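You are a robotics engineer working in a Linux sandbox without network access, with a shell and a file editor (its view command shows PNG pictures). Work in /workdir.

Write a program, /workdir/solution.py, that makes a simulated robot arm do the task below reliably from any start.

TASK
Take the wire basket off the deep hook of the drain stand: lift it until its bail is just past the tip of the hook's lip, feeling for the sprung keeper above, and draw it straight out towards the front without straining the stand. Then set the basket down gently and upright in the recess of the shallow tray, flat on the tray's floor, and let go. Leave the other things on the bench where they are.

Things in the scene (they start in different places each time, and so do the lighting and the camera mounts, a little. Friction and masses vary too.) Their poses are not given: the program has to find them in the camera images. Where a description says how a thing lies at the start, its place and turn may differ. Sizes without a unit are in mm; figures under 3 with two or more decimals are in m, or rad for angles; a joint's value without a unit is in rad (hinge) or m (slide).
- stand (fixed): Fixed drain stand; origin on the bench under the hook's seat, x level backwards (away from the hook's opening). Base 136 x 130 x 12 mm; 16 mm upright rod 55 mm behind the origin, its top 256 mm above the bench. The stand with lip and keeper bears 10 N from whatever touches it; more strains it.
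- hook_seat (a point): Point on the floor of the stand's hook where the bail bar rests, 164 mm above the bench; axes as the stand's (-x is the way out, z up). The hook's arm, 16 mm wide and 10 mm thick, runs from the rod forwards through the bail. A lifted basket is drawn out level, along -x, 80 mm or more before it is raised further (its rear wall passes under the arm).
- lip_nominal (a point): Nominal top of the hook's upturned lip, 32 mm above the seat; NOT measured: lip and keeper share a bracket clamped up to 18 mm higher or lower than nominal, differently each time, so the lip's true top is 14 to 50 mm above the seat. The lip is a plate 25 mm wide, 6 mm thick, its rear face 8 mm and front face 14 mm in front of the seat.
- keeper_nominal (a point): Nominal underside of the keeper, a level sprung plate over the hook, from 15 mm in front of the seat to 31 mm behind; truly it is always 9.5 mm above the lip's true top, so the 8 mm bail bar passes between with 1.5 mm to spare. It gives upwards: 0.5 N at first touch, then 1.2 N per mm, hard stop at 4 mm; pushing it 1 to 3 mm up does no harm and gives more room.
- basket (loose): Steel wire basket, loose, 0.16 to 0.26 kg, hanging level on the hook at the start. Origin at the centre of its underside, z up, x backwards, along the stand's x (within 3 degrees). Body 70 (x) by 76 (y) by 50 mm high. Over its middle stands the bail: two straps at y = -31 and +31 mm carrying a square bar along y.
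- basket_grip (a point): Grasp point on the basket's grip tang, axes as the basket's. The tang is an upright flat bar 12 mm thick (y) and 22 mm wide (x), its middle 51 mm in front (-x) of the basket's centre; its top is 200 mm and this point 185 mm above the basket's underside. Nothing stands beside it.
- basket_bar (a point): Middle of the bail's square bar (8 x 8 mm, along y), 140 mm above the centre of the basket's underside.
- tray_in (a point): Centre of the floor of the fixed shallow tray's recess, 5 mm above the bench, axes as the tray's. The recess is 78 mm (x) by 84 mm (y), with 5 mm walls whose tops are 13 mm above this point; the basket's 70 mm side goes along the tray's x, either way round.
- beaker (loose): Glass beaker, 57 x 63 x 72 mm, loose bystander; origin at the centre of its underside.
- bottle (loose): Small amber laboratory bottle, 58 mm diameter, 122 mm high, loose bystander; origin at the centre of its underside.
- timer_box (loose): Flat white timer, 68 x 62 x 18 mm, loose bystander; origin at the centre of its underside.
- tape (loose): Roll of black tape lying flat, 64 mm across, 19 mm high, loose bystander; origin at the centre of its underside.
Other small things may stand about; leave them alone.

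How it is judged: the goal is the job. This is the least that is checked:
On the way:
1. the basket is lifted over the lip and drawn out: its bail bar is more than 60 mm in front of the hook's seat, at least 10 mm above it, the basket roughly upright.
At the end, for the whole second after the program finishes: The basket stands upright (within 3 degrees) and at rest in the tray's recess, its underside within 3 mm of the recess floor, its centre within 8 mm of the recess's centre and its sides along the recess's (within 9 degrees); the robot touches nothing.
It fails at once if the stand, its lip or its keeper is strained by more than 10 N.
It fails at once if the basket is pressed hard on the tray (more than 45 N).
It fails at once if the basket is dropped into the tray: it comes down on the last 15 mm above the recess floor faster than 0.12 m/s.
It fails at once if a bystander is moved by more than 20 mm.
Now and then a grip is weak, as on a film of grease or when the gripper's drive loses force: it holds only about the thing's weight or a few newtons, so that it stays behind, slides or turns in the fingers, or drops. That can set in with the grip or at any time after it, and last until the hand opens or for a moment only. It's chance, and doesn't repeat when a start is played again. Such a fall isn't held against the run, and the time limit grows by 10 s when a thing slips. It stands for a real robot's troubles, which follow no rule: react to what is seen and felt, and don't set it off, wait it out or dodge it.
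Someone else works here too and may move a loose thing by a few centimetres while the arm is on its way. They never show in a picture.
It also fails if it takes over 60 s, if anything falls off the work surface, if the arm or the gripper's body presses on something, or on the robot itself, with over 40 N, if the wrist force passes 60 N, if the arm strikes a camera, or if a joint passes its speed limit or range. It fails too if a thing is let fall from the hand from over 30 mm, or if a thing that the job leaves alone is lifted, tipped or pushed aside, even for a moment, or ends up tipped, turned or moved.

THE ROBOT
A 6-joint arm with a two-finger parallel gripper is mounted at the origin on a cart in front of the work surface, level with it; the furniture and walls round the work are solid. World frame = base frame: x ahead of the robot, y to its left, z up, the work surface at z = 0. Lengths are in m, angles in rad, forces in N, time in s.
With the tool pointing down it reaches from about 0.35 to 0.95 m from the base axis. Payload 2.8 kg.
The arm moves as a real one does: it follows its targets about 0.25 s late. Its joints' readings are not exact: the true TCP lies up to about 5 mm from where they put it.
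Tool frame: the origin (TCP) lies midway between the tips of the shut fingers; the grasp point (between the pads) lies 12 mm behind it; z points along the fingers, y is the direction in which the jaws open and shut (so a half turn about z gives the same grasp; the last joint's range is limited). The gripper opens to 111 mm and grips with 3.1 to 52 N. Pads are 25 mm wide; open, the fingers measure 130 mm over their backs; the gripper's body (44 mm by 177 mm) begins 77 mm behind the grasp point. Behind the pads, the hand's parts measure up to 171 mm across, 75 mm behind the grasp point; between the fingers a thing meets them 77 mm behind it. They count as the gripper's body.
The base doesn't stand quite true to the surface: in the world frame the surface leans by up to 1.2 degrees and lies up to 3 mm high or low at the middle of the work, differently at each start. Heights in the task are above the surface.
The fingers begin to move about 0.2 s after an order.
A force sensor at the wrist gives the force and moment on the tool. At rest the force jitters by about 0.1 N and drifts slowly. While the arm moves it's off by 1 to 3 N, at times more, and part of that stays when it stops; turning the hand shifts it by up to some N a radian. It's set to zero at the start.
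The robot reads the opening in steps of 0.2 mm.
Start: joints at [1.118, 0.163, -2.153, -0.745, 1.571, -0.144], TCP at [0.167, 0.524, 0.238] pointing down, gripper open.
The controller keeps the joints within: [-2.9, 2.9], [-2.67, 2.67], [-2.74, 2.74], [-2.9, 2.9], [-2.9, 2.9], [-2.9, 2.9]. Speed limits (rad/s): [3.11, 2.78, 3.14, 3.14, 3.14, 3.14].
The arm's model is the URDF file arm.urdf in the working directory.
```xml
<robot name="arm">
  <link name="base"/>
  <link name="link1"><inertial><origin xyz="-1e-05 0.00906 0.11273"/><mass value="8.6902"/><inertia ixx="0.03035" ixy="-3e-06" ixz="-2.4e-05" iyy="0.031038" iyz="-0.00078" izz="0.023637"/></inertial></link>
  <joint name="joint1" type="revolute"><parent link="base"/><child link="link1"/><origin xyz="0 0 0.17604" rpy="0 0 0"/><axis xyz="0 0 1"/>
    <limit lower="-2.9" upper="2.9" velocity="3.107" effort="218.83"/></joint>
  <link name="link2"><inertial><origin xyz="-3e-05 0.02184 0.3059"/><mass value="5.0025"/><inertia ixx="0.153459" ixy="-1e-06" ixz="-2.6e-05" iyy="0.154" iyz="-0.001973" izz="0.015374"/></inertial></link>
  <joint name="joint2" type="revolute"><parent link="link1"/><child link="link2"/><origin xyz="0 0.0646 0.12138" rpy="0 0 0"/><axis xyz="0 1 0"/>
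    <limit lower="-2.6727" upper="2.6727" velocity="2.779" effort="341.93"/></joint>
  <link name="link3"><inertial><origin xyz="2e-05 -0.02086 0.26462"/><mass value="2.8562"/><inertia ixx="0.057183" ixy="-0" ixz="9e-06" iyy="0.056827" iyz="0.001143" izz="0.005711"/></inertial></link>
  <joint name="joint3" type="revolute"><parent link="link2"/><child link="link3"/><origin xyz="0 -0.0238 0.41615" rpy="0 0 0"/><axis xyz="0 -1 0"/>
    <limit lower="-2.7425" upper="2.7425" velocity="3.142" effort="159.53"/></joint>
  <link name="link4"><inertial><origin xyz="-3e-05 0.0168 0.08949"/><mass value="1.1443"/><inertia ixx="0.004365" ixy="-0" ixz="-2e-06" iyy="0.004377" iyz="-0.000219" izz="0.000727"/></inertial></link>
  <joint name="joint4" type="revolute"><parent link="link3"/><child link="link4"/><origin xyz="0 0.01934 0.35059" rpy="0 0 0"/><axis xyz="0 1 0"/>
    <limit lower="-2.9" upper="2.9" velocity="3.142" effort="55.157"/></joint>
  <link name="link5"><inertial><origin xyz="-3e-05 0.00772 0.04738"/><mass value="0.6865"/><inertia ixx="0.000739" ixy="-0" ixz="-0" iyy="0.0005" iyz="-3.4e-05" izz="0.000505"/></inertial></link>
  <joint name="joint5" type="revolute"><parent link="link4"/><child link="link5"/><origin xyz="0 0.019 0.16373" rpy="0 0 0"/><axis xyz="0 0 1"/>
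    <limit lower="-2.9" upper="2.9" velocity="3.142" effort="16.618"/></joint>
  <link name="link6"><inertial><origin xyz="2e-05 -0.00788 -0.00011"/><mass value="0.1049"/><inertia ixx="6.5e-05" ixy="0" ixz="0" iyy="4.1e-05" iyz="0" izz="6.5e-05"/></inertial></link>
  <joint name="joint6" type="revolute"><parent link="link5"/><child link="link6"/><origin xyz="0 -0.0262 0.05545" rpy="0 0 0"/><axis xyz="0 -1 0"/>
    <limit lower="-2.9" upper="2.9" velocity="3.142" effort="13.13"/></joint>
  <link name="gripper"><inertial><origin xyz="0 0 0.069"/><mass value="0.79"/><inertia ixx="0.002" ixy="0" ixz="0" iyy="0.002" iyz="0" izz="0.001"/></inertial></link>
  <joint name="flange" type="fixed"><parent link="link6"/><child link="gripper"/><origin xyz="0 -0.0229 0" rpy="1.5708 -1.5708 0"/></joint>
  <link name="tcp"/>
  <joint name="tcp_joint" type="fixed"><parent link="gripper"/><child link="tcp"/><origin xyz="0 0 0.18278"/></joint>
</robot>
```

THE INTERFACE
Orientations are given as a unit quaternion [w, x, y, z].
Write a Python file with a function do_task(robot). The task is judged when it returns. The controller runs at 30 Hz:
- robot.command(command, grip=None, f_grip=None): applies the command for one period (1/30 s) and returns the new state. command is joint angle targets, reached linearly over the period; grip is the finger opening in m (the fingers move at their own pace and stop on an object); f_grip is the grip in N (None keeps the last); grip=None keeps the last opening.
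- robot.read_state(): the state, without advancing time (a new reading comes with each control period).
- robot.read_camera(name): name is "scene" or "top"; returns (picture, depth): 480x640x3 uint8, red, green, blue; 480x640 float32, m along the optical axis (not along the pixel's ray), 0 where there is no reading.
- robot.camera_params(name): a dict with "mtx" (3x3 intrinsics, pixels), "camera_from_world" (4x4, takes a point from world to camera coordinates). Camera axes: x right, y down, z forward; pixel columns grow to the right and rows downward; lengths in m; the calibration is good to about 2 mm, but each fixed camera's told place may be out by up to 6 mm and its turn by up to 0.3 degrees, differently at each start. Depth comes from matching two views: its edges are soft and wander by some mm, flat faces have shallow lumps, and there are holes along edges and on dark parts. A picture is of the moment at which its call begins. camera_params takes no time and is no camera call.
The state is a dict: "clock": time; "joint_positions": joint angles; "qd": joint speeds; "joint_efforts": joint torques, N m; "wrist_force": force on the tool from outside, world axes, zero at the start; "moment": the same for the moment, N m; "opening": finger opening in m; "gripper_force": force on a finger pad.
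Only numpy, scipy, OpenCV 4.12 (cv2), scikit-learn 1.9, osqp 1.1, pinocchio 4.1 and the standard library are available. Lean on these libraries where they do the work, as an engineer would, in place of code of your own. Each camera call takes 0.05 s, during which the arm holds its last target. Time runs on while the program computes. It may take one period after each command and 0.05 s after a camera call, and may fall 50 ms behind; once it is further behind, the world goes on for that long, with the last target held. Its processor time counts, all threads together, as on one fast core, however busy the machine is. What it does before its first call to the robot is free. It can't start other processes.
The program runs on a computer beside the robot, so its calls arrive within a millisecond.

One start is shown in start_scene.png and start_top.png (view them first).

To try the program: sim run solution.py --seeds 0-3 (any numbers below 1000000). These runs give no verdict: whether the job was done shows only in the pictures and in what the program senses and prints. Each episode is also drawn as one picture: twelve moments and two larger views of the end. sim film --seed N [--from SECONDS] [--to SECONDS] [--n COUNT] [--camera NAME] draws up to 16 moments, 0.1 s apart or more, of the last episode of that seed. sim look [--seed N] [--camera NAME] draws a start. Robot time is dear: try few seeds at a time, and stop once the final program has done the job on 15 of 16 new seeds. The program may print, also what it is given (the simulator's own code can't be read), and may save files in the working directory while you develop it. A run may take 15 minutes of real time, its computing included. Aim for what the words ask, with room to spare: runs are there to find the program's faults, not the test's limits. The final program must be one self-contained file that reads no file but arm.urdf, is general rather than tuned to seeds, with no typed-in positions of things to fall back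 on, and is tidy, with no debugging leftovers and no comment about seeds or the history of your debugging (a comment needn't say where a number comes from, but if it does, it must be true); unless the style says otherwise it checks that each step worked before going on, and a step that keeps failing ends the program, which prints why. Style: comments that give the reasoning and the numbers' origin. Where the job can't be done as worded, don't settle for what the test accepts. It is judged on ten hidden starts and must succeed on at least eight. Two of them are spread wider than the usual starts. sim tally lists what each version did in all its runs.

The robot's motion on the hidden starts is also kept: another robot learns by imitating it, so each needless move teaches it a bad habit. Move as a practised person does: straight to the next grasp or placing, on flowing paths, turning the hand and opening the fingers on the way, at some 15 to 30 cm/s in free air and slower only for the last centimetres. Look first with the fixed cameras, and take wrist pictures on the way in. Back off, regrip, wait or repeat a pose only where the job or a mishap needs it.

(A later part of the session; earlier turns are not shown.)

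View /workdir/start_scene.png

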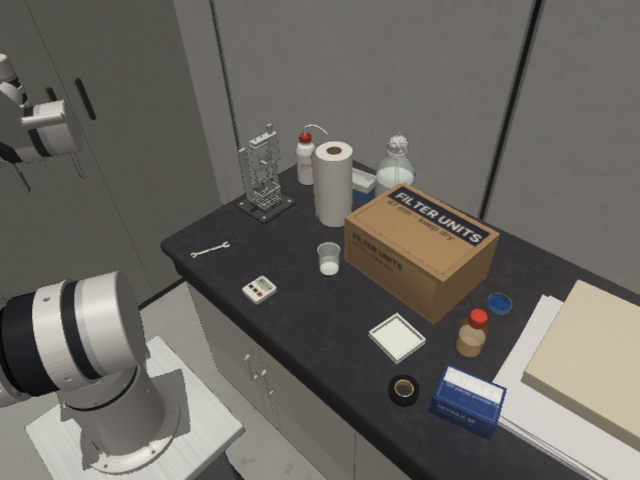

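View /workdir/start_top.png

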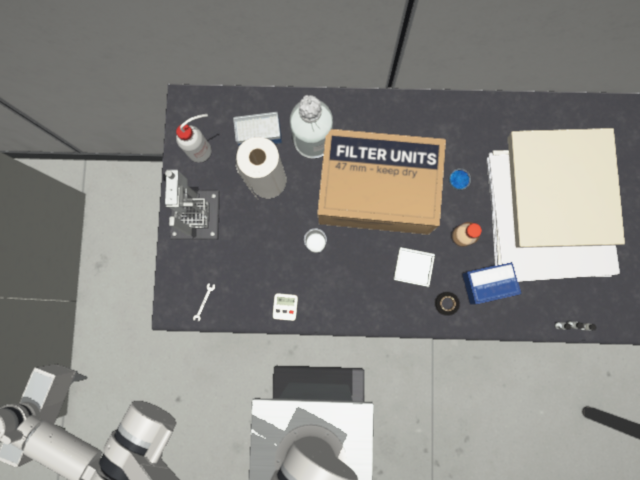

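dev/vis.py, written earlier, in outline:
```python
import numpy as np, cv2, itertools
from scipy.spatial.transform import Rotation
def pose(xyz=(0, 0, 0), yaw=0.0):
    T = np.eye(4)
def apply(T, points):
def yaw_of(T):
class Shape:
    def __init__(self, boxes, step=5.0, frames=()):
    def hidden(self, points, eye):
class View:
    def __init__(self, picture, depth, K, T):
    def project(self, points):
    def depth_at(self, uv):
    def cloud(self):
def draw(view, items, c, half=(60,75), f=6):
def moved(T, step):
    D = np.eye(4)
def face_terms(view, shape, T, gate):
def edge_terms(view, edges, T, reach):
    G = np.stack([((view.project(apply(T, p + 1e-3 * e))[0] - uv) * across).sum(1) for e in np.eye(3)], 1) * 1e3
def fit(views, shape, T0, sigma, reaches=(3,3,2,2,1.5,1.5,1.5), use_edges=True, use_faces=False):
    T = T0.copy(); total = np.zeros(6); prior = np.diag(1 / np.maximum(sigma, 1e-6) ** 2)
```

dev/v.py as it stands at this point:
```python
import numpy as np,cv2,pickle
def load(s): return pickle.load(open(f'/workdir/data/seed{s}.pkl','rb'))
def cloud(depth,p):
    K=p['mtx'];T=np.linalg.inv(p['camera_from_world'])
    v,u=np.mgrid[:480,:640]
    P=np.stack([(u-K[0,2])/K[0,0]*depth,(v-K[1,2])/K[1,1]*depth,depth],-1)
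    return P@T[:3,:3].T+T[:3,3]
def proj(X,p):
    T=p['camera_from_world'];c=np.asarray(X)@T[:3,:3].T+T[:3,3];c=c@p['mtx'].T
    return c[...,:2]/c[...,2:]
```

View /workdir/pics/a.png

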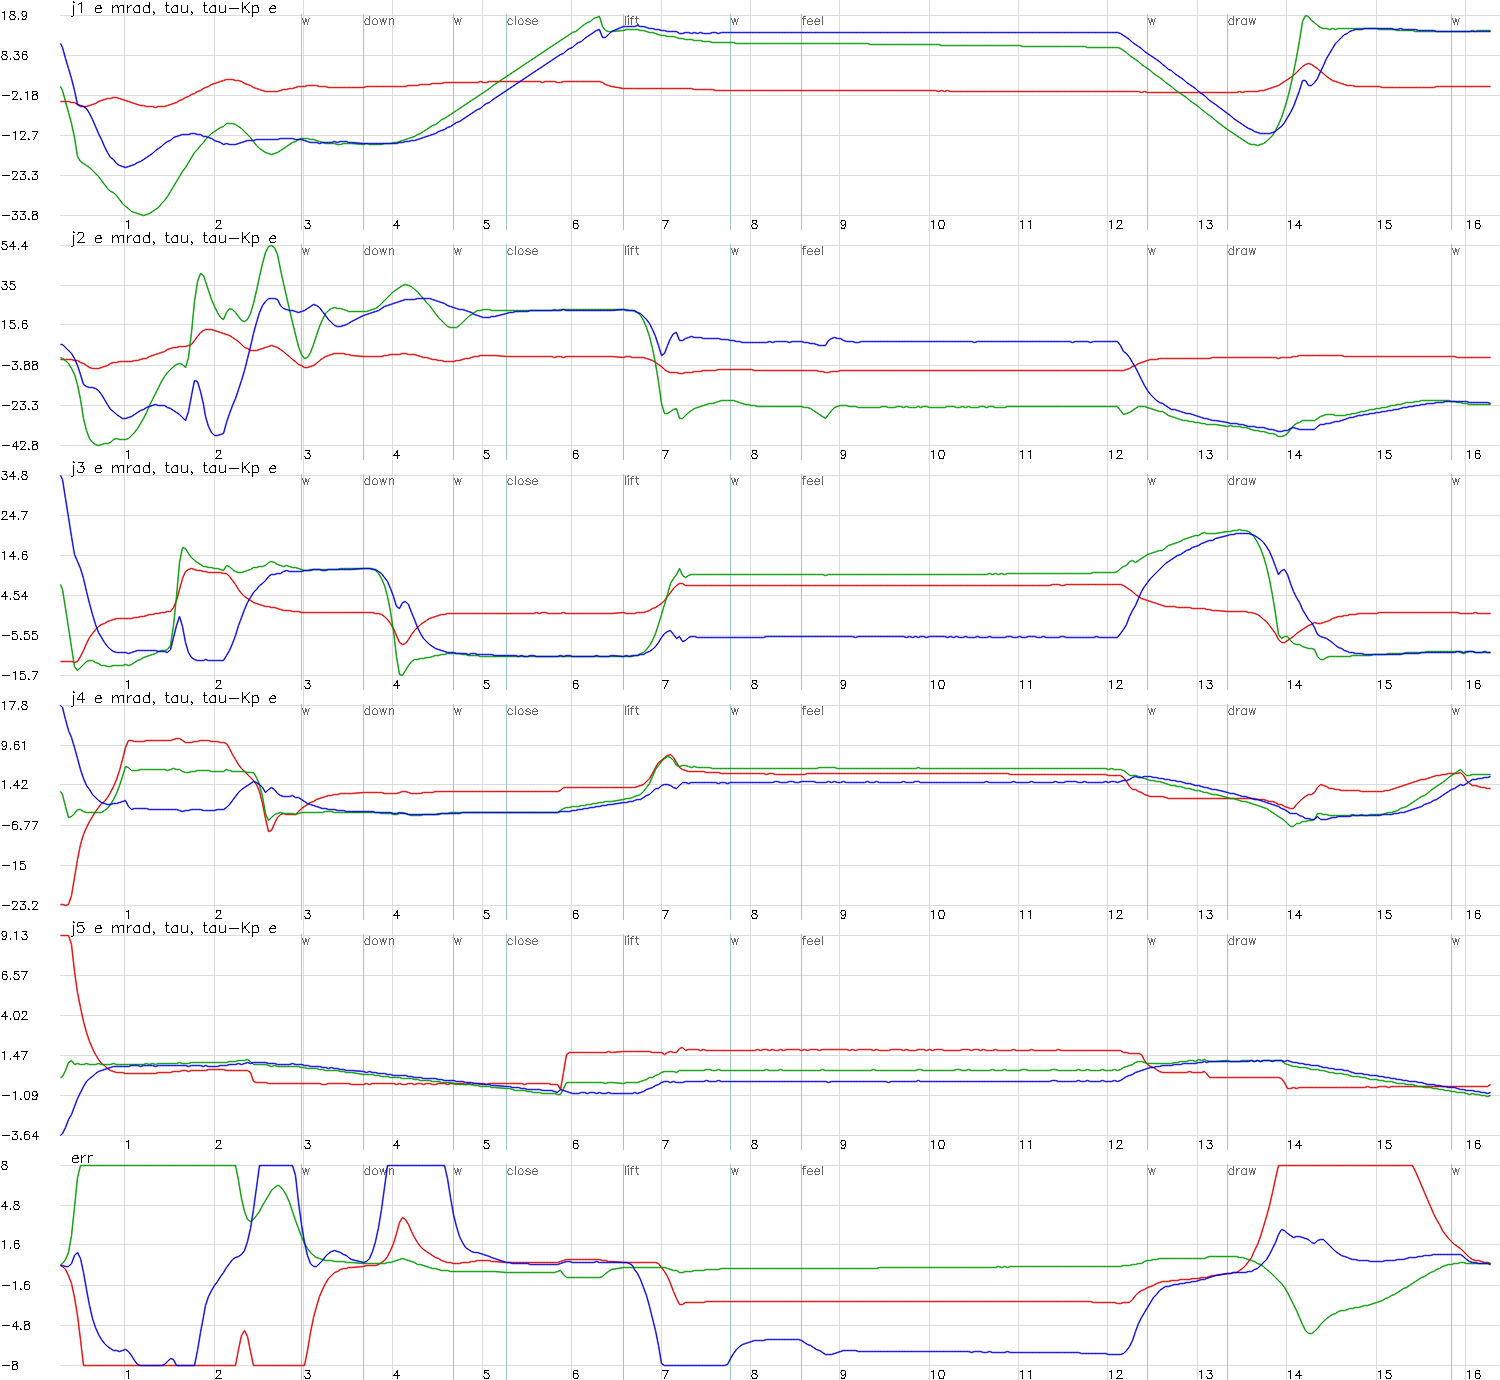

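```bash
cd /workdir/dev; cat > f.py <<'E'
from vis import *
import v as vv,exp1
from scipy import ndimage as ni
def views(s):
    d=vv.load(s);V={}
    for n in('scene','top'):
        p=d[n+'_p'];P=exp1.cloud(d[n][0][1],p);V[n]=View(*d[n][0],p['mtx'],p['camera_from_world']@exp1.frame(exp1.plane(P)))
    return V
def rect(view,T,plane,val,ra,rb,f=3):
    a,b=np.meshgrid(np.arange(*ra,1/f),np.arange(rb[1],rb[0],-1/f));c=np.full_like(a,val)
    P=np.stack((a,b,c) if plane=='z' else (a,c,b),-1)/1e3
    im=cv2.remap(view.picture,view.project(apply(T,P))[0].astype('f4'),None,cv2.INTER_CUBIC)
    return im
def grid(im,ra,rb,f=3):
    im=(255*(np.clip(im,0,255)/255)**.8).astype('u1')[...,::-1].copy()
    for x in range(ra[0],ra[1],10):
        for y in range(rb[0],rb[1],10): cv2.circle(im,((x-ra[0])*f,(rb[1]-y)*f),2 if x%50==0 and y%50==0 else 1,(0,0,255) if x and y else (0,255,0),-1)
    return im
if __name__=='__main__':
  A=[[],[],[],[],[],[]]
  for s in range(12):
    V=views(s);P=V['top'].cloud();m=(P[...,2]>.19)&(P[...,0]>.35)&(P[...,0]<.76)&(abs(P[...,1])<.6)
    L,k=ni.label(m);b=[P[L==i+1] for i in range(k)];b=[x for x in b if len(x)>8]
    tang=min(b,key=lambda x:x[:,0].mean());t=tang[tang[:,2]>.215].mean(0)
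    q=P[m];r=np.hypot(*(q[:,:2]-t[:2]).T);q=q[(r>.04)&(r<.1)]
    v=q[:,:2].mean(0)-t[:2];yaw=np.arctan2(v[1],v[0]);top=np.median(q[:,2])
    T=pose((t[0],t[1],0),yaw)@pose((.051,0,0))
    BR=Shape([(-15,65,-13,13,top*1e3-3,top*1e3)],4)
    T,_,sc=fit([V['top']],BR,T,np.array([.005,.005,0,0,0,.05]));print(s,_*1e3,sc)
    for i,z in enumerate((12,top*1e3+1,228,256)):A[i].append(rect(V['top'],T,'z',z,(-80,90),(-80,80)))
    if s in(0,2,11):A[4].append(grid(rect(V['scene'],T,'y',-10,(-80,90),(0,270)),(-80,90),(0,270)))
  o=[grid(np.mean(a,0),(-80,90),(-80,80)) for a in A[:3]]
  cv2.imwrite('../pics/a.png',np.vstack([np.hstack(o),np.hstack(A[4])]))
E
python f.py
```

View /workdir/pics/a.png

```text
0 [-1.46340046e+00  1.34217327e+00  3.09987233e-08 -5.37998756e-09
 -1.40575308e-08  1.71870612e+01] [0.93]
1 [-1.47414561e+00  1.68398793e-01  6.37499920e-09  4.85852665e-09
 -9.02210406e-09  3.57361145e+01] [0.61]
2 [-5.45116934e-01  2.44091517e+00  1.94603016e-08 -1.35954848e-08
 -5.37037214e-09  5.61354339e+01] [0.88]
3 [ 6.57637185e-01  1.79139213e+00  4.12977255e-08 -1.30448891e-08
  5.15925144e-09  2.97757536e+01] [0.86]
4 [ 8.46069210e-01  2.04437021e+00  5.98326455e-08 -1.15197441e-08
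  4.26601362e-09  1.81731493e+01] [0.88]
5 [-1.97617060e+00  4.91293154e-01  2.87776015e-08  2.74196680e-09
 -1.86320001e-08  3.92051190e+01] [0.68]
6 [-2.80245682e+00  3.39211010e+00  1.88395914e-08 -2.15485731e-08
 -3.05910058e-08  7.30096646e+01] [0.83]
7 [ 1.32148039e+00  3.76883346e+00  6.25335229e-08 -2.46887267e-08
  5.84228783e-09  1.75042275e+01] [0.88]
8 [ 7.84497365e-01  3.25282965e+00  8.36688817e-08 -1.90614491e-08
  1.52820923e-09 -3.75667055e+01] [0.86]
9 [ 1.84225448e+00  7.65038430e-01  3.41627995e-08 -3.23027434e-09
  1.76027108e-08  3.02344437e+01] [0.83]
10 [ 1.83180862e+00  3.55866119e+00  6.97849629e-08 -2.13861295e-08
  1.96340627e-08 -7.69766310e+01] [0.79]
11 [ 2.75517216e+00  1.81748096e+00  2.03549014e-08 -1.33249782e-08
  2.12711397e-08  1.06240872e+02] [0.79]
```

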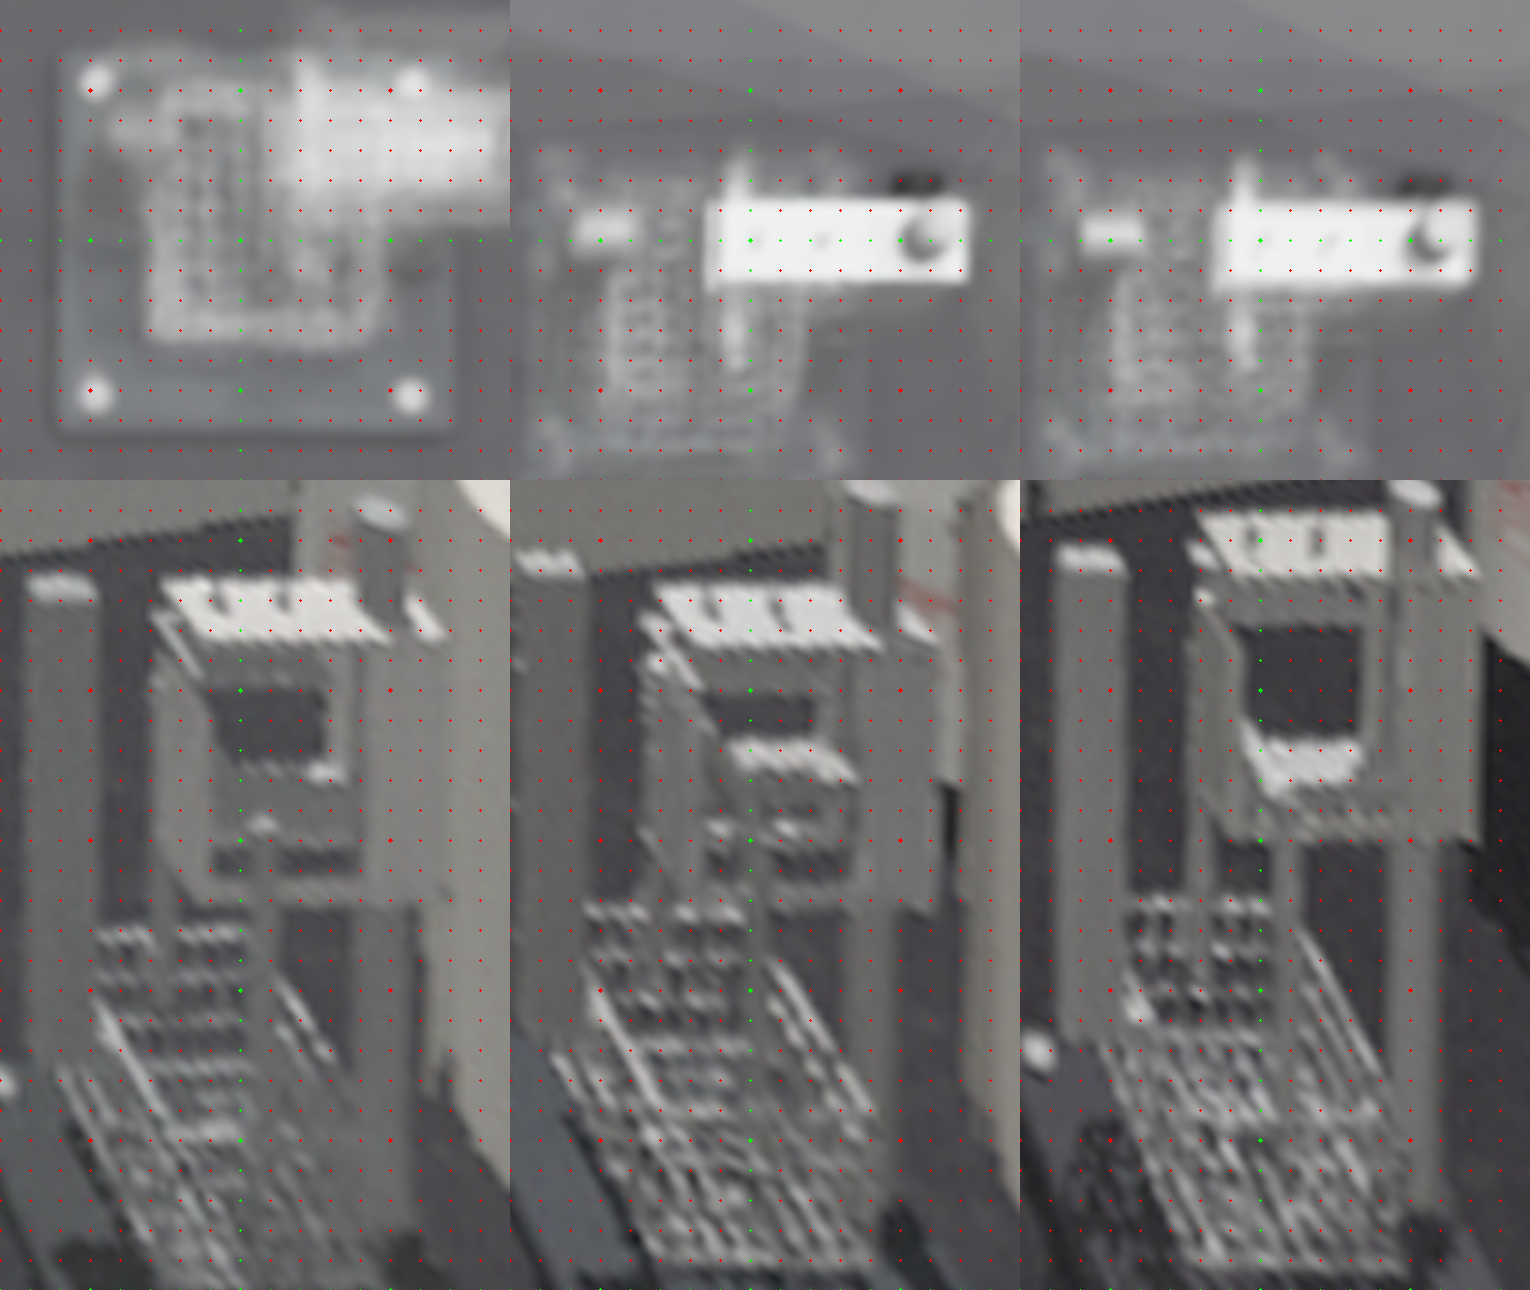

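```bash
cd /workdir; cat > dev/p1.py <<'E'
"""Take the wire basket off the drain stand's hook and set it down in the tray.

1. Both fixed cameras find the bench, the stand, the basket and the tray.
2. On the way in, the scene camera measures the gripper's body.  Hand and
   target are then known in the same picture, so the errors of the camera's
   place and of the joint readings cancel.
3. The basket is lifted until the keeper is felt, then drawn out level.
4. It is carried past the bystanders, measured again over the tray, and
   lowered until the floor is felt.
After a slip the basket is put down or looked for, and taken afresh.

Poses are 4x4 matrices in the bench frame: the world frame levelled to the
bench as the scene camera sees it.  The hand frame has its origin at the TCP,
z up (against the fingers) and y along the jaws' travel.  Units are m, rad, N
and s; shapes are given in mm.  Sizes come from the task's description unless
marked "measured", which means taken from camera pictures or logged motion.
"""
import itertools
from collections import deque
from pathlib import Path

import cv2
import numpy as np
import pinocchio as pin
from scipy.spatial.transform import Rotation

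MM = 1e-3
DEG = np.pi / 180
PERIOD = 1 / 30
UP = np.array([0.0, 0.0, 1.0])

SEAT_Z = 164 * MM
HANGING_Z = SEAT_Z - 136 * MM      # the bar's underside is 136 mm above the basket's
TANG_X, TANG_TOP = -51 * MM, 200 * MM
TRAY_FLOOR, TRAY_RIM = 5 * MM, 18 * MM
BRACKET_OVER_KEEPER = 13 * MM      # measured: bracket's top as seen, minus the keeper as felt


class Failure(Exception):
    """The job cannot go on; the message says why."""


class Mishap(Exception):
    """A step went wrong in a way that a fresh grasp may mend."""


# ---------------------------------------------------------------- geometry

def pose(xyz=(0, 0, 0), yaw=0.0, pitch=0.0, roll=0.0):
    T = np.eye(4)
    T[:3, :3] = pin.rpy.rpyToMatrix(float(roll), float(pitch), float(yaw))
    T[:3, 3] = xyz
    return T


def inverse(T):
    return np.linalg.inv(T)


def apply(T, points):
    """Transform points by one pose, or by each of a stack of poses."""
    if T.ndim == 2:
        return points @ T[:3, :3].T + T[:3, 3]
    return points @ T[:, :3, :3].transpose(0, 2, 1) + T[:, None, :3, 3]


def shifted(T, by):
    return pose(by) @ T


def yaw_of(T):
    return np.arctan2(T[1, 0], T[0, 0])


def tilt_of(T):
    return np.arccos(np.clip(T[2, 2], -1, 1))


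def wrapped(angle, period=2 * np.pi):
    return (angle + period / 2) % period - period / 2


def lattice(*axes):
    return np.array(list(itertools.product(*axes)), float)


class Shape:
    """A union of boxes (x0, x1, y0, y1, z0, z1 in mm), sampled along its edges."""

    def __init__(self, boxes, step):
        self.boxes = np.array(boxes, float).reshape(-1, 3, 2) * MM
        points, directions = [], []
        for box, axis in itertools.product(self.boxes, range(3)):
            low, high = box[axis]
            count = round((high - low) / (step * MM))
            if count == 0:
                continue
            ticks = list(box)
            ticks[axis] = low + (np.arange(count) + 0.5) * (high - low) / count
            points.append(lattice(*ticks))
            directions.append(np.tile(np.eye(3)[axis], (4 * count, 1)))
        self.points, self.directions = np.vstack(points), np.vstack(directions)

    def edges_seen_from(self, eye):
        """The edge samples whose line of sight passes through none of the boxes."""
        ray = eye - self.points
        inner = self.boxes + [0.1 * MM, -0.1 * MM]
        t = (inner - self.points[:, None, :, None]) / (ray[:, None, :, None] + 1e-12)
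        enter = np.minimum(t[..., 0], t[..., 1]).max(2)
        leave = np.maximum(t[..., 0], t[..., 1]).min(2)
        free = ~((leave > enter) & (leave > 0)).any(1)
        return self.points[free], self.directions[free]


def frame_boxes(x, y, wall, z0, z1):
    """Four walls round a rectangle with outer half sizes x and y."""
    return [(-x, wall - x, -y, y, z0, z1), (x - wall, x, -y, y, z0, z1),
            (-x, x, -y, wall - y, z0, z1), (-x, x, y - wall, y, z0, z1)]


def basket_shape(tang_top):
    """Tang, bar, straps and rim; the tang's foot and the thin parts' sections are measured."""
    return Shape([(-62, -40, -6, 6, 40, tang_top), (-4, 4, -33, 33, 136, 144),
                  (-4, 4, -32.5, -29.5, 50, 136), (-4, 4, 29.5, 32.5, 50, 136)]
                 + frame_boxes(35, 38, 3, 47, 50), step=7)


def stand_shape(bracket_top):
    """Base plate and bracket; the bracket's outline and the plate's place are measured."""
    top = bracket_top / MM
    return Shape([(-65, 71, -65, 65, 0, 12), (-11, 71, -14, 14, top - 5, top)], step=5)


BASKET = basket_shape(200)
HELD_BASKET = basket_shape(160)    # the fingers hide the rest of the tang
TRAY = Shape([(-44, 44, -47, 47, 0, 18)], step=5)

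# Points and normals on the flat faces of the gripper's body (44 x 177 mm, from
# 89 mm above the TCP up to the flange), clear of the soft edges and the wrist.
BODY_FACES = (
    [(lattice([22 * s], range(-78, 79, 6), range(105, 176, 6)), (s, 0, 0)) for s in (-1, 1)]
    + [(lattice(range(-14, 15, 4), [88.5 * s], range(105, 176, 5)), (0, s, 0)) for s in (-1, 1)]
    + [(lattice(range(-14, 15, 4), np.arange(44, 81, 4) * s, [182.8]), (0, 0, 1)) for s in (-1, 1)])
BODY_POINTS = np.vstack([p for p, _ in BODY_FACES]) * MM
BODY_NORMALS = np.vstack([np.tile(n, (len(p), 1)) for p, n in BODY_FACES]).astype(float)


# ------------------------------------------------------------------ vision

class View:
    """One picture with its depth; T takes bench coordinates to the camera's."""

    def __init__(self, picture, depth, K, T):
        self.picture, self.depth, self.K, self.T = picture.astype(np.float32), depth, K, T

    def eye(self):
        return inverse(self.T)[:3, 3]

    def project(self, points):
        c = points @ self.T[:3, :3].T + self.T[:3, 3]
        return c[..., :2] / c[..., 2:] * np.diag(self.K)[:2] + self.K[:2, 2], c[..., 2]

    def depth_at(self, pixels):
        rows, columns = self.depth.shape
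        u, v = np.rint(pixels[..., 0]).astype(int), np.rint(pixels[..., 1]).astype(int)
        inside = (u >= 0) & (u < columns) & (v >= 0) & (v < rows)
        return np.where(inside, self.depth[v % rows, u % columns], 0)

    def cloud(self, stride=1):
        """A point for each pixel, NaN where there is no reading."""
        d = self.depth[::stride, ::stride]
        d = np.where(d > 0, d, np.nan)
        v, u = np.ogrid[:self.depth.shape[0]:stride, :self.depth.shape[1]:stride]
        K = self.K
        rays = np.dstack([(u - K[0, 2]) / K[0, 0] * d, (v - K[1, 2]) / K[1, 1] * d, d])
        return apply(inverse(self.T), rays.reshape(-1, 3)).reshape(rays.shape)


WORK_MIDDLE = np.array([0.6, 0.0, 0.0])    # middle of the arm's reach


def bench_plane(view):
    """The bench's slopes in x and y and its height at WORK_MIDDLE, by trimmed least squares."""
    p = view.cloud(stride=3).reshape(-1, 3) - WORK_MIDDLE
    p = p[(np.abs(p) < [0.28, 0.45, 0.025]).all(1)]
    if len(p) < 500:
        raise Failure("the bench is not in view")
    A = np.c_[p[:, :2], np.ones(len(p))]
    near = np.ones(len(p), bool)
    for tolerance in np.array([10, 7, 5, 4, 4, 4]) * MM:
        plane = np.linalg.lstsq(A[near], p[near, 2], rcond=None)[0]
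        near = np.abs(A @ plane - p[:, 2]) < tolerance
    return plane


def plane_frame(plane):
    """World-from-bench pose for a plane as bench_plane gives it."""
    return pose(WORK_MIDDLE + plane[2] * UP, pitch=-plane[0], roll=plane[1]) @ pose(-WORK_MIDDLE)


def edge_misfit(view, points, directions, T, reach):
    """Jacobian, distance in pixels and weight from each model edge sample to a picture edge."""
    pixels, z = view.project(apply(T, points))
    slopes = np.stack([view.project(apply(T, points + MM * e))[0] - pixels for e in np.eye(3)], 1) / MM
    along = np.einsum("na,nap->np", directions, slopes)
    along /= np.linalg.norm(along, axis=1, keepdims=True) + 1e-9
    across = along[:, ::-1] * [1, -1]

    # Colour across the edge in half pixels, averaged over 5 pixels along it against noise and wires.
    s = np.arange(-reach - 1, reach + 1.1, 0.5)
    line = pixels[:, None] + s[:, None] * across[:, None]
    colour = sum(cv2.remap(view.picture, (line + k * along[:, None]).astype(np.float32), None,
                           cv2.INTER_LINEAR) for k in range(-2, 3)) / 5
    contrast = np.linalg.norm(colour[:, 2:] - colour[:, :-2], axis=2)
    left, middle, right = contrast[:, :-2], contrast[:, 1:-1], contrast[:, 2:]
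    s = s[2:-2]
    peaks = (middle >= left) & (middle > right)
    best = (peaks * np.sqrt(middle) * np.exp(-(s / reach) ** 2)).argmax(1)
    a, b, c = (g[np.arange(len(points)), best] for g in (left, middle, right))
    distance = s[best] + np.clip(0.25 * (a - c) / np.minimum(a - 2 * b + c, -1e-6), -0.5, 0.5)

    # Edges of under 10 grey levels count little, those behind something else not at all.
    seen = view.depth_at(pixels)
    weight = peaks.any(1) * b ** 2 / (b ** 2 + 10 ** 2) * ((seen == 0) | (seen > z - 30 * MM))
    gradient = np.einsum("nap,np->na", slopes, across)
    return np.c_[gradient, np.cross(points, gradient)], distance, weight


def refine(start, spread, terms, scales):
    """Robust Gauss-Newton fit of a pose, coarse to fine.

    terms(T, scale) yields (Jacobian, residual, weight).  spread is the prior's
    standard deviation along and about start's own axes; zero fixes a freedom.
    """
    prior = np.diag(np.maximum(spread, 1e-6) ** -2.0)
    change, T = np.zeros(6), start
    for scale in scales:
        H, g = prior.copy(), -prior @ change
        for J, residual, weight in terms(T, scale):
            H += J.T * weight @ J
            g += J.T * weight @ residual
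        change += np.linalg.solve(H, g)
        T = start @ pin.SE3(pin.exp3(change[3:]), change[:3]).homogeneous
    return T


def fit_edges(views, shape, start, spread, reaches=(3, 3, 2, 2, 1.5, 1.5)):
    """Fit a shape to the colour edges, which unlike the depth's edges are sharp.

    Returns the pose and the share of the model's edges found within 0.7 pixel.
    """
    edges = [shape.edges_seen_from(apply(inverse(start), view.eye())) for view in views]
    found = {}

    def terms(T, reach):
        for view, (points, directions) in zip(views, edges):
            J, distance, weight = edge_misfit(view, points, directions, T, reach)
            found[view] = np.mean(weight * (np.abs(distance) < 0.7))
            yield J, distance, weight / (1 + (distance / (0.4 * reach)) ** 2)

    return refine(start, spread, terms, reaches), np.mean(list(found.values()))


def best_fit(views, shape, starts, spread):
    return max((fit_edges(views, shape, T, spread) for T in starts), key=lambda fit: fit[1])


def spreads(x, y, z, roll, pitch, yaw):
    """A prior for refine, from mm and degrees."""
    return np.array([x * MM, y * MM, z * MM, roll * DEG, pitch * DEG, yaw * DEG])


def fit_hand(view, start):
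    """The hand's pose from the depth of the gripper's body, or None if too little of it shows."""
    support = []

    def terms(T, gate):
        ray = BODY_POINTS - apply(inverse(T), view.eye())
        height = (ray * BODY_NORMALS).sum(1)
        pixels, z = view.project(apply(T, BODY_POINTS))
        distance = height * (view.depth_at(pixels) / z - 1)
        use = (height < -0.15 * np.linalg.norm(ray, axis=1)) & (np.abs(distance) < gate)
        normals, distance = BODY_NORMALS[use], distance[use]
        support.append(len(distance))
        weight = (4 * MM) ** -2 / (1 + (4 * distance / gate) ** 2)
        yield np.c_[normals, np.cross(BODY_POINTS[use], normals)], distance, weight

    # The joint readings give the hand's turn better than so small a face can.
    T = refine(start, spreads(5, 5, 5, 0.15, 0.15, 0.3), terms, np.array([20, 15, 10, 8, 8]) * MM)
    return T if support[-1] > 100 else None


class HeightMap:
    """The highest point in each 4 mm cell of the bench within the arm's reach."""
    CELL = 4 * MM
    CORNER = np.array([0.24, -0.68])
    SIZE = (180, 340)

    def __init__(self, points):
        self.z = np.zeros(self.SIZE, np.float32)
        self.add(points)

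    def cells(self, points):
        index = np.rint((points[..., :2] - self.CORNER) / self.CELL).astype(int)
        return tuple(np.clip(index[..., k], 0, self.SIZE[k] - 1) for k in (0, 1))

    def add(self, points):
        inside = (points[:, :2] > self.CORNER) & (points[:, :2] < self.CORNER + self.CELL * np.array(self.SIZE))
        points = points[inside.all(1)]
        np.maximum.at(self.z, self.cells(points), points[:, 2].astype(np.float32))

    def grown(self, margin):
        size = 2 * round(margin / self.CELL) + 1
        return cv2.dilate(self.z, cv2.getStructuringElement(cv2.MORPH_ELLIPSE, (size, size)))

    def match(self, groups, yaws):
        """Place and yaw at which a template fits best, and the share of it that fits.

        Each group is (xy probes, lowest, highest height), all in mm; groups count equally.
        """
        masks = [((self.z >= low * MM) & (self.z <= high * MM)).astype(np.uint8) for _, low, high in groups]
        pad = 32
        masks = [np.pad(mask, pad) for mask in masks]
        best = (0.0, None)
        for yaw in yaws:
            score = np.zeros(self.SIZE, np.float32)
            for mask, (probes, _, _) in zip(masks, groups):
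                offsets = np.rint(probes * MM @ pose(yaw=yaw)[:2, :2].T / self.CELL).astype(int) + pad
                hits = sum(mask[i:i + self.SIZE[0], j:j + self.SIZE[1]] for i, j in offsets)
                score += hits * np.float32(1 / (len(probes) * len(groups)))
            # Blurring picks the middle of a plateau of equally good places.
            _, top, _, (j, i) = cv2.minMaxLoc(cv2.GaussianBlur(score, (3, 3), 0.6))
            if top > best[0]:
                best = (top, pose([*(self.CORNER + self.CELL * np.array([i, j])), 0], yaw))
        return best[1], best[0]


def outline(x, y, count=5):
    """Points on the sides of a rectangle with half sizes x and y."""
    t = np.linspace(-0.8, 0.8, count)
    return np.vstack([lattice([-x, x], t * y), lattice(t * x, [-y, y])])


# Height templates.  The bands allow for the depth's noise and its rounding of thin parts.
STAND_TEMPLATE = [
    (lattice([-56, -51, -46], [0]), 205, 240),              # tang
    (lattice([-4, 12, 28, 40], [-7, 0, 7]), 190, 250),      # bracket, at any clamp height
    (lattice([53, 57], [0]), 238, 266),                     # rod
    (np.vstack([lattice([-51, -30, 25, 45, 65], [-26, 26]), [[-74, 0], [-28, 0]]]), 0, 150)]
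TRAY_TEMPLATE = [
    (outline(42, 44), 9, 24),                               # walls
    (lattice([-24, -8, 8, 24], [-24, -8, 8, 24]), 2, 11),   # floor
    (outline(55, 57), 0, 7)]                                # bench round it
SHIFTS = [pose(xy) for xy in lattice([-8, 0, 8], [-8, 0, 8], [0]) * MM]


def bracket_height(points, stand):
    local = apply(inverse(stand), points)
    on_top = (np.abs(local - np.array([18, 0, 220]) * MM) < np.array([20, 7, 30]) * MM).all(1)
    if on_top.sum() < 10:
        raise Failure("the stand's bracket is not in view")
    return np.median(local[on_top, 2])


class Scene:
    """The cameras and what they have found: stand, keeper, tray, basket and obstacles."""

    def __init__(self, robot):
        self.robot = robot
        self.cameras, views, planes = {}, [], []
        for name in ("scene", "top"):
            params = robot.camera_params(name)
            self.cameras[name] = (params["mtx"], params["camera_from_world"])
            view = self.look(name)
            # Levelling each camera on the bench removes its errors of height and tilt.
            planes.append(bench_plane(view))
            view.T = view.T @ plane_frame(planes[-1])
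            views.append(view)
        scene, top = views
        self.world_from_bench = plane_frame(np.mean(planes, axis=0))

        points = top.cloud().reshape(-1, 3)
        heights = HeightMap(points)
        stand, bracket = self.find_stand(top, points, heights)
        tray = self.find_tray(top, heights)

        # The scene camera's own fits differ by the two cameras' errors.  It is the one
        # that will watch the hand, so its fits are kept and the top camera is moved to agree.
        near = spreads(10, 10, 0, 0, 0, 0.5)
        self.tray, _ = best_fit([scene], TRAY, [S @ tray for S in SHIFTS], near)
        stand = shifted(stand, self.tray[:3, 3] - tray[:3, 3]), stand
        self.stand, _ = best_fit([scene], stand_shape(bracket), [stand[0]], spreads(4, 4, 0, 0, 0, 0.5))
        span_scene, span_top = (self.stand - self.tray)[:2, 3], (stand[1] - tray)[:2, 3]
        turn = wrapped(np.arctan2(*span_scene[::-1]) - np.arctan2(*span_top[::-1]))
        scene_from_top = pose(self.tray[:3, 3], turn) @ pose(-tray[:3, 3])
        top.T = top.T @ inverse(scene_from_top)
        self.cameras = {"scene": (scene.K, scene.T), "top": (top.K, top.T)}
        self.heights = HeightMap(apply(scene_from_top, points))

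        self.keeper_z = bracket - BRACKET_OVER_KEEPER
        hanging = self.stand @ pose(HANGING_Z * UP)
        self.basket, found = fit_edges(views, BASKET, hanging, spreads(2, 4, 0, 0, 0, 3))
        self.dbg = views, bracket, turn, np.linalg.norm(span_scene)-np.linalg.norm(span_top), scene_from_top, found

    def look(self, name):
        return View(*self.robot.read_camera(name), *self.cameras[name])

    @staticmethod
    def find_stand(top, points, heights):
        rough, share = heights.match(STAND_TEMPLATE, np.arange(0, 360, 6) * DEG)
        if share < 0.7:
            raise Failure("no stand with a basket on its hook was found")
        shape = stand_shape(bracket_height(points, rough))
        stand, _ = fit_edges([top], shape, rough, spreads(6, 6, 0, 0, 0, 6), reaches=(4, 3, 3, 2, 2, 1.5, 1.5))
        print('stand',round(share,2),round(_,2),end=' ')
        return stand, bracket_height(points, stand)

    @staticmethod
    def find_tray(top, heights):
        rough, share = heights.match(TRAY_TEMPLATE, np.arange(0, 90, 6) * DEG)
        if share < 0.7:
            raise Failure("the tray was not found")
        # Its sides differ by only 6 mm, so the colour edges decide which of them is x.
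        starts = [rough, rough @ pose(yaw=np.pi / 2)]
        print('tray',round(share,2),[round(fit_edges([top],TRAY,s,spreads(6,6,0,0,0,6))[1],2) for s in starts],end=' ')
        return best_fit([top], TRAY, starts, spreads(6, 6, 0, 0, 0, 6))[0]
E
cat > dev/t1.py <<'E'
import sys,time;sys.path.insert(0,'/workdir')
import v,cv2,numpy as np
from p1 import *
np.set_printoptions(precision=1,suppress=True,linewidth=200)
class R:
    def __init__(s,d,k=0):s.d=d;s.k=k
    def camera_params(s,n):return s.d[n+'_p']
    def read_camera(s,n):return s.d[n][s.k]
def draw(view, items, c, half=(30,45), f=5):
    uv,_=view.project(np.array(c));x0,y0=(uv-half).astype(int)
    im=cv2.warpAffine(view.picture,np.array([[f,0,-x0*f],[0,f,-y0*f]],float),(2*half[0]*f,2*half[1]*f),flags=cv2.INTER_CUBIC)
    im=(255*(np.clip(im,0,255)/255)**.7).astype('u1')[...,::-1].copy()
    for k,(sh,T) in enumerate(items):
        e=sh.edges_seen_from(apply(inverse(T),view.eye()))[0]
        for p in (view.project(apply(T,e))[0]-[x0,y0])*f: cv2.circle(im,(int(p[0]*16),int(p[1]*16)),14,[(0,0,255),(0,255,0),(255,0,0)][k],-1,cv2.LINE_AA,4)
    return im
if __name__=='__main__':
  ims=[];trs=[]
  for s in range(12):
   for k in (0,1):
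    t=time.process_time();S=Scene(R(v.load(s),k));t=time.process_time()-t
    V,br,turn,dl,X,f=S.dbg;rel=inverse(S.stand)@S.basket
    print(s,'%.2fs br %.1f turn %.2f dl %.1f'%(t,br*1e3,turn/DEG,dl*1e3),X[:2,3]*1e3,'stand',S.stand[:2,3]*1e3,'%.1f'%(yaw_of(S.stand)/DEG),'tray',S.tray[:2,3]*1e3,'%.1f'%(wrapped(yaw_of(S.tray),np.pi)/DEG),'bask',rel[:2,3]*1e3,'%.1f %.2f'%(yaw_of(rel)/DEG,f))
   ims.append(draw(V[0],[(stand_shape(br),S.stand),(BASKET,S.basket)],apply(S.stand,UP*.12),(32,55),4));trs.append(draw(V[0],[(TRAY,S.tray)],S.tray[:3,3],(32,25),4))
  cv2.imwrite('../pics/a.png',np.vstack([np.hstack(a) for a in(ims[:6],ims[6:],trs[:6],trs[6:])]))
E
cd dev; OMP_NUM_THREADS=1 OPENBLAS_NUM_THREADS=1 python t1.py
```

View /workdir/pics/a.png

```text
stand 0.94 0.52 tray 0.81 [np.float32(0.96), np.float32(0.66)] 0 0.18s br 221.9 turn 0.46 dl -1.6 [-7.8 -6.9] stand [568.9 128.7] -11.4 tray [ 518.7 -188.6] 10.7 bask [-1.6  0.7] -0.5 0.42
stand 0.94 0.55 tray 0.85 [np.float32(0.96), np.float32(0.6)] 0 0.16s br 221.2 turn 0.42 dl -1.6 [-7.7 -6.5] stand [569.  128.9] -11.4 tray [ 518.7 -188.5] 10.6 bask [-1.6  1.1] -1.5 0.38
stand 0.93 0.49 tray 0.8 [np.float32(0.79), np.float32(0.93)] 1 0.16s br 223.0 turn 0.07 dl -2.2 [ 5.4 -8.9] stand [624.4 297.2] 20.8 tray [ 465.6 -210.1] -13.5 bask [0.5 0.4] 0.2 0.49
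stand 0.88 0.47 tray 0.77 [np.float32(0.77), np.float32(0.93)] 1 0.15s br 223.4 turn 0.10 dl -2.8 [ 5.3 -9.2] stand [624.2 296.8] 20.7 tray [ 465.6 -210.1] -13.5 bask [0.6 0.6] 0.2 0.49
stand 0.86 0.55 tray 0.8 [np.float32(0.48), np.float32(0.97)] 2 0.15s br 212.2 turn 0.46 dl 0.9 [-6.8  1. ] stand [579.1 168.6] -8.8 tray [507.4 -82.4] -8.8 bask [-1.5  0.3] -2.5 0.47
stand 0.82 0.55 tray 0.75 [np.float32(0.72), np.float32(0.97)] 2 0.15s br 211.2 turn 0.50 dl 2.9 [-7.   0.5] stand [579.5 170.8] -8.6 tray [507.4 -82.5] -8.8 bask [-1.5 -1.1] -3.0 0.43
stand 0.93 0.46 tray 0.8 [np.float32(0.66), np.float32(0.93)] 3 0.16s br 230.7 turn -0.02 dl -2.2 [2.6 8.7] stand [568.8 127.6] 7.8 tray [ 504.2 -264.8] -8.6 bask [-0.4 -0.9] -0.1 0.47
stand 0.9 0.49 tray 0.81 [np.float32(0.93), np.float32(0.46)] 3 0.15s br 231.6 turn -0.17 dl -1.6 [ 3.4 10.1] stand [568.7 127.4] 8.1 tray [ 504.2 -264.7] -8.5 bask [ 0.2 -0.8] -0.6 0.48
stand 0.93 0.54 tray 0.84 [np.float32(0.99), np.float32(0.43)] 4 0.15s br 232.7 turn 0.39 dl -2.3 [ 0.4 -4.4] stand [570.7 144.3] -9.8 tray [ 439.9 -211.4] -8.9 bask [-0.9 -1.5] -0.6 0.50
stand 0.93 0.53 tray 0.83 [np.float32(0.56), np.float32(0.99)] 4 0.15s br 233.0 turn 0.39 dl -2.2 [ 0.4 -4.4] stand [570.4 144.2] -9.9 tray [ 439.8 -211.4] -9.0 bask [-0.8 -1.5] -0.6 0.50
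stand 0.88 0.45 tray 0.79 [np.float32(0.54), np.float32(0.95)] 5 0.16s br 205.1 turn 0.79 dl -1.2 [ 0.6 -6.6] stand [531.6 169.5] -1.9 tray [498.6 -92.9] -8.9 bask [-2.4 -1.6] -3.0 0.50
stand 0.89 0.54 tray 0.8 [np.float32(0.53), np.float32(0.95)] 5 0.16s br 203.7 turn 0.60 dl 1.8 [ 0.8 -4.9] stand [531.6 169.5] 0.0 tray [498.5 -92.8] -8.9 bask [-2.2 -2.1] -4.2 0.48
stand 0.95 0.54 tray 0.82 [np.float32(0.72), np.float32(0.96)] 6 0.15s br 227.4 turn 0.27 dl -4.7 [-0.4  1.6] stand [588.4 304.8] 1.1 tray [ 419.9 -133.5] -28.4 bask [-0.3  2.4] -0.1 0.45
stand 0.95 0.54 tray 0.78 [np.float32(0.74), np.float32(0.96)] 6 0.15s br 228.1 turn 0.26 dl -4.9 [-0.4  1.7] stand [588.4 304.5] 1.0 tray [ 419.9 -133.5] -28.4 bask [-0.4  2.4] -0.5 0.47
stand 0.95 0.51 tray 0.8 [np.float32(0.36), np.float32(0.93)] 7 0.16s br 233.4 turn -0.31 dl -3.2 [-4.8  3.9] stand [596.5 323.7] -5.5 tray [ 479.7 -207.7] -16.8 bask [-0.3  3. ] -0.1 0.53
stand 0.96 0.52 tray 0.75 [np.float32(0.71), np.float32(0.93)] 7 0.15s br 233.5 turn -0.32 dl -3.1 [-4.8  3.9] stand [596.6 323.8] -5.5 tray [ 479.8 -207.7] -16.8 bask [0.  2.6] -1.3 0.49
stand 0.94 0.46 tray 0.83 [np.float32(0.68), np.float32(0.96)] 8 0.15s br 206.3 turn 0.03 dl -2.0 [7.1 1.2] stand [545.1 330.6] 15.4 tray [ 480.1 -159.8] -20.6 bask [ 0.6 -1.6] -0.3 0.57
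stand 0.91 0.47 tray 0.83 [np.float32(0.4), np.float32(0.96)] 8 0.16s br 206.4 turn 0.10 dl -1.1 [7.  0.8] stand [545.3 330.5] 16.8 tray [ 480.2 -159.7] -20.5 bask [ 0.4 -1.3] -1.6 0.56
stand 0.92 0.52 tray 0.77 [np.float32(0.44), np.float32(0.99)] 9 0.17s br 204.5 turn -0.01 dl -1.0 [-9.6  1.8] stand [509.3 155.3] 14.2 tray [ 470.9 -169.4] -28.6 bask [0.9 3. ] 2.4 0.47
stand 0.9 0.49 tray 0.81 [np.float32(0.69), np.float32(0.99)] 9 0.15s br 204.9 turn 0.23 dl -1.7 [-10.3  -0.2] stand [509.3 155.1] 14.0 tray [ 471.  -169.3] -28.6 bask [1.1 2.6] 1.8 0.45
stand 0.94 0.52 tray 0.83 [np.float32(0.96), np.float32(0.74)] 10 0.16s br 218.3 turn 0.35 dl -2.1 [ 2.9 -1.9] stand [575.  212.4] -6.6 tray [469.2 -92. ] -2.2 bask [-0.3 -1.4] 1.0 0.49
stand 0.93 0.46 tray 0.78 [np.float32(0.96), np.float32(0.73)] 10 0.16s br 219.4 turn 0.37 dl -2.4 [ 2.9 -2. ] stand [574.9 211.8] -6.8 tray [469.3 -91.9] -2.2 bask [-0.2 -0.7] 1.1 0.48
stand 0.94 0.62 tray 0.87 [np.float32(0.96), np.float32(0.73)] 11 0.17s br 238.1 turn 0.08 dl 1.0 [4.2 0.6] stand [514.2 142.1] -11.9 tray [ 457.1 -144.6] 2.2 bask [-1.2  2.4] -2.2 0.49
stand 0.93 0.58 tray 0.81 [np.float32(0.96), np.float32(0.71)] 11 0.16s br 236.9 turn 0.15 dl 1.4 [4.  0.1] stand [515.  142.6] -11.1 tray [ 457.1 -144.6] 2.1 bask [-1.7  2. ] -2.6 0.49
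```

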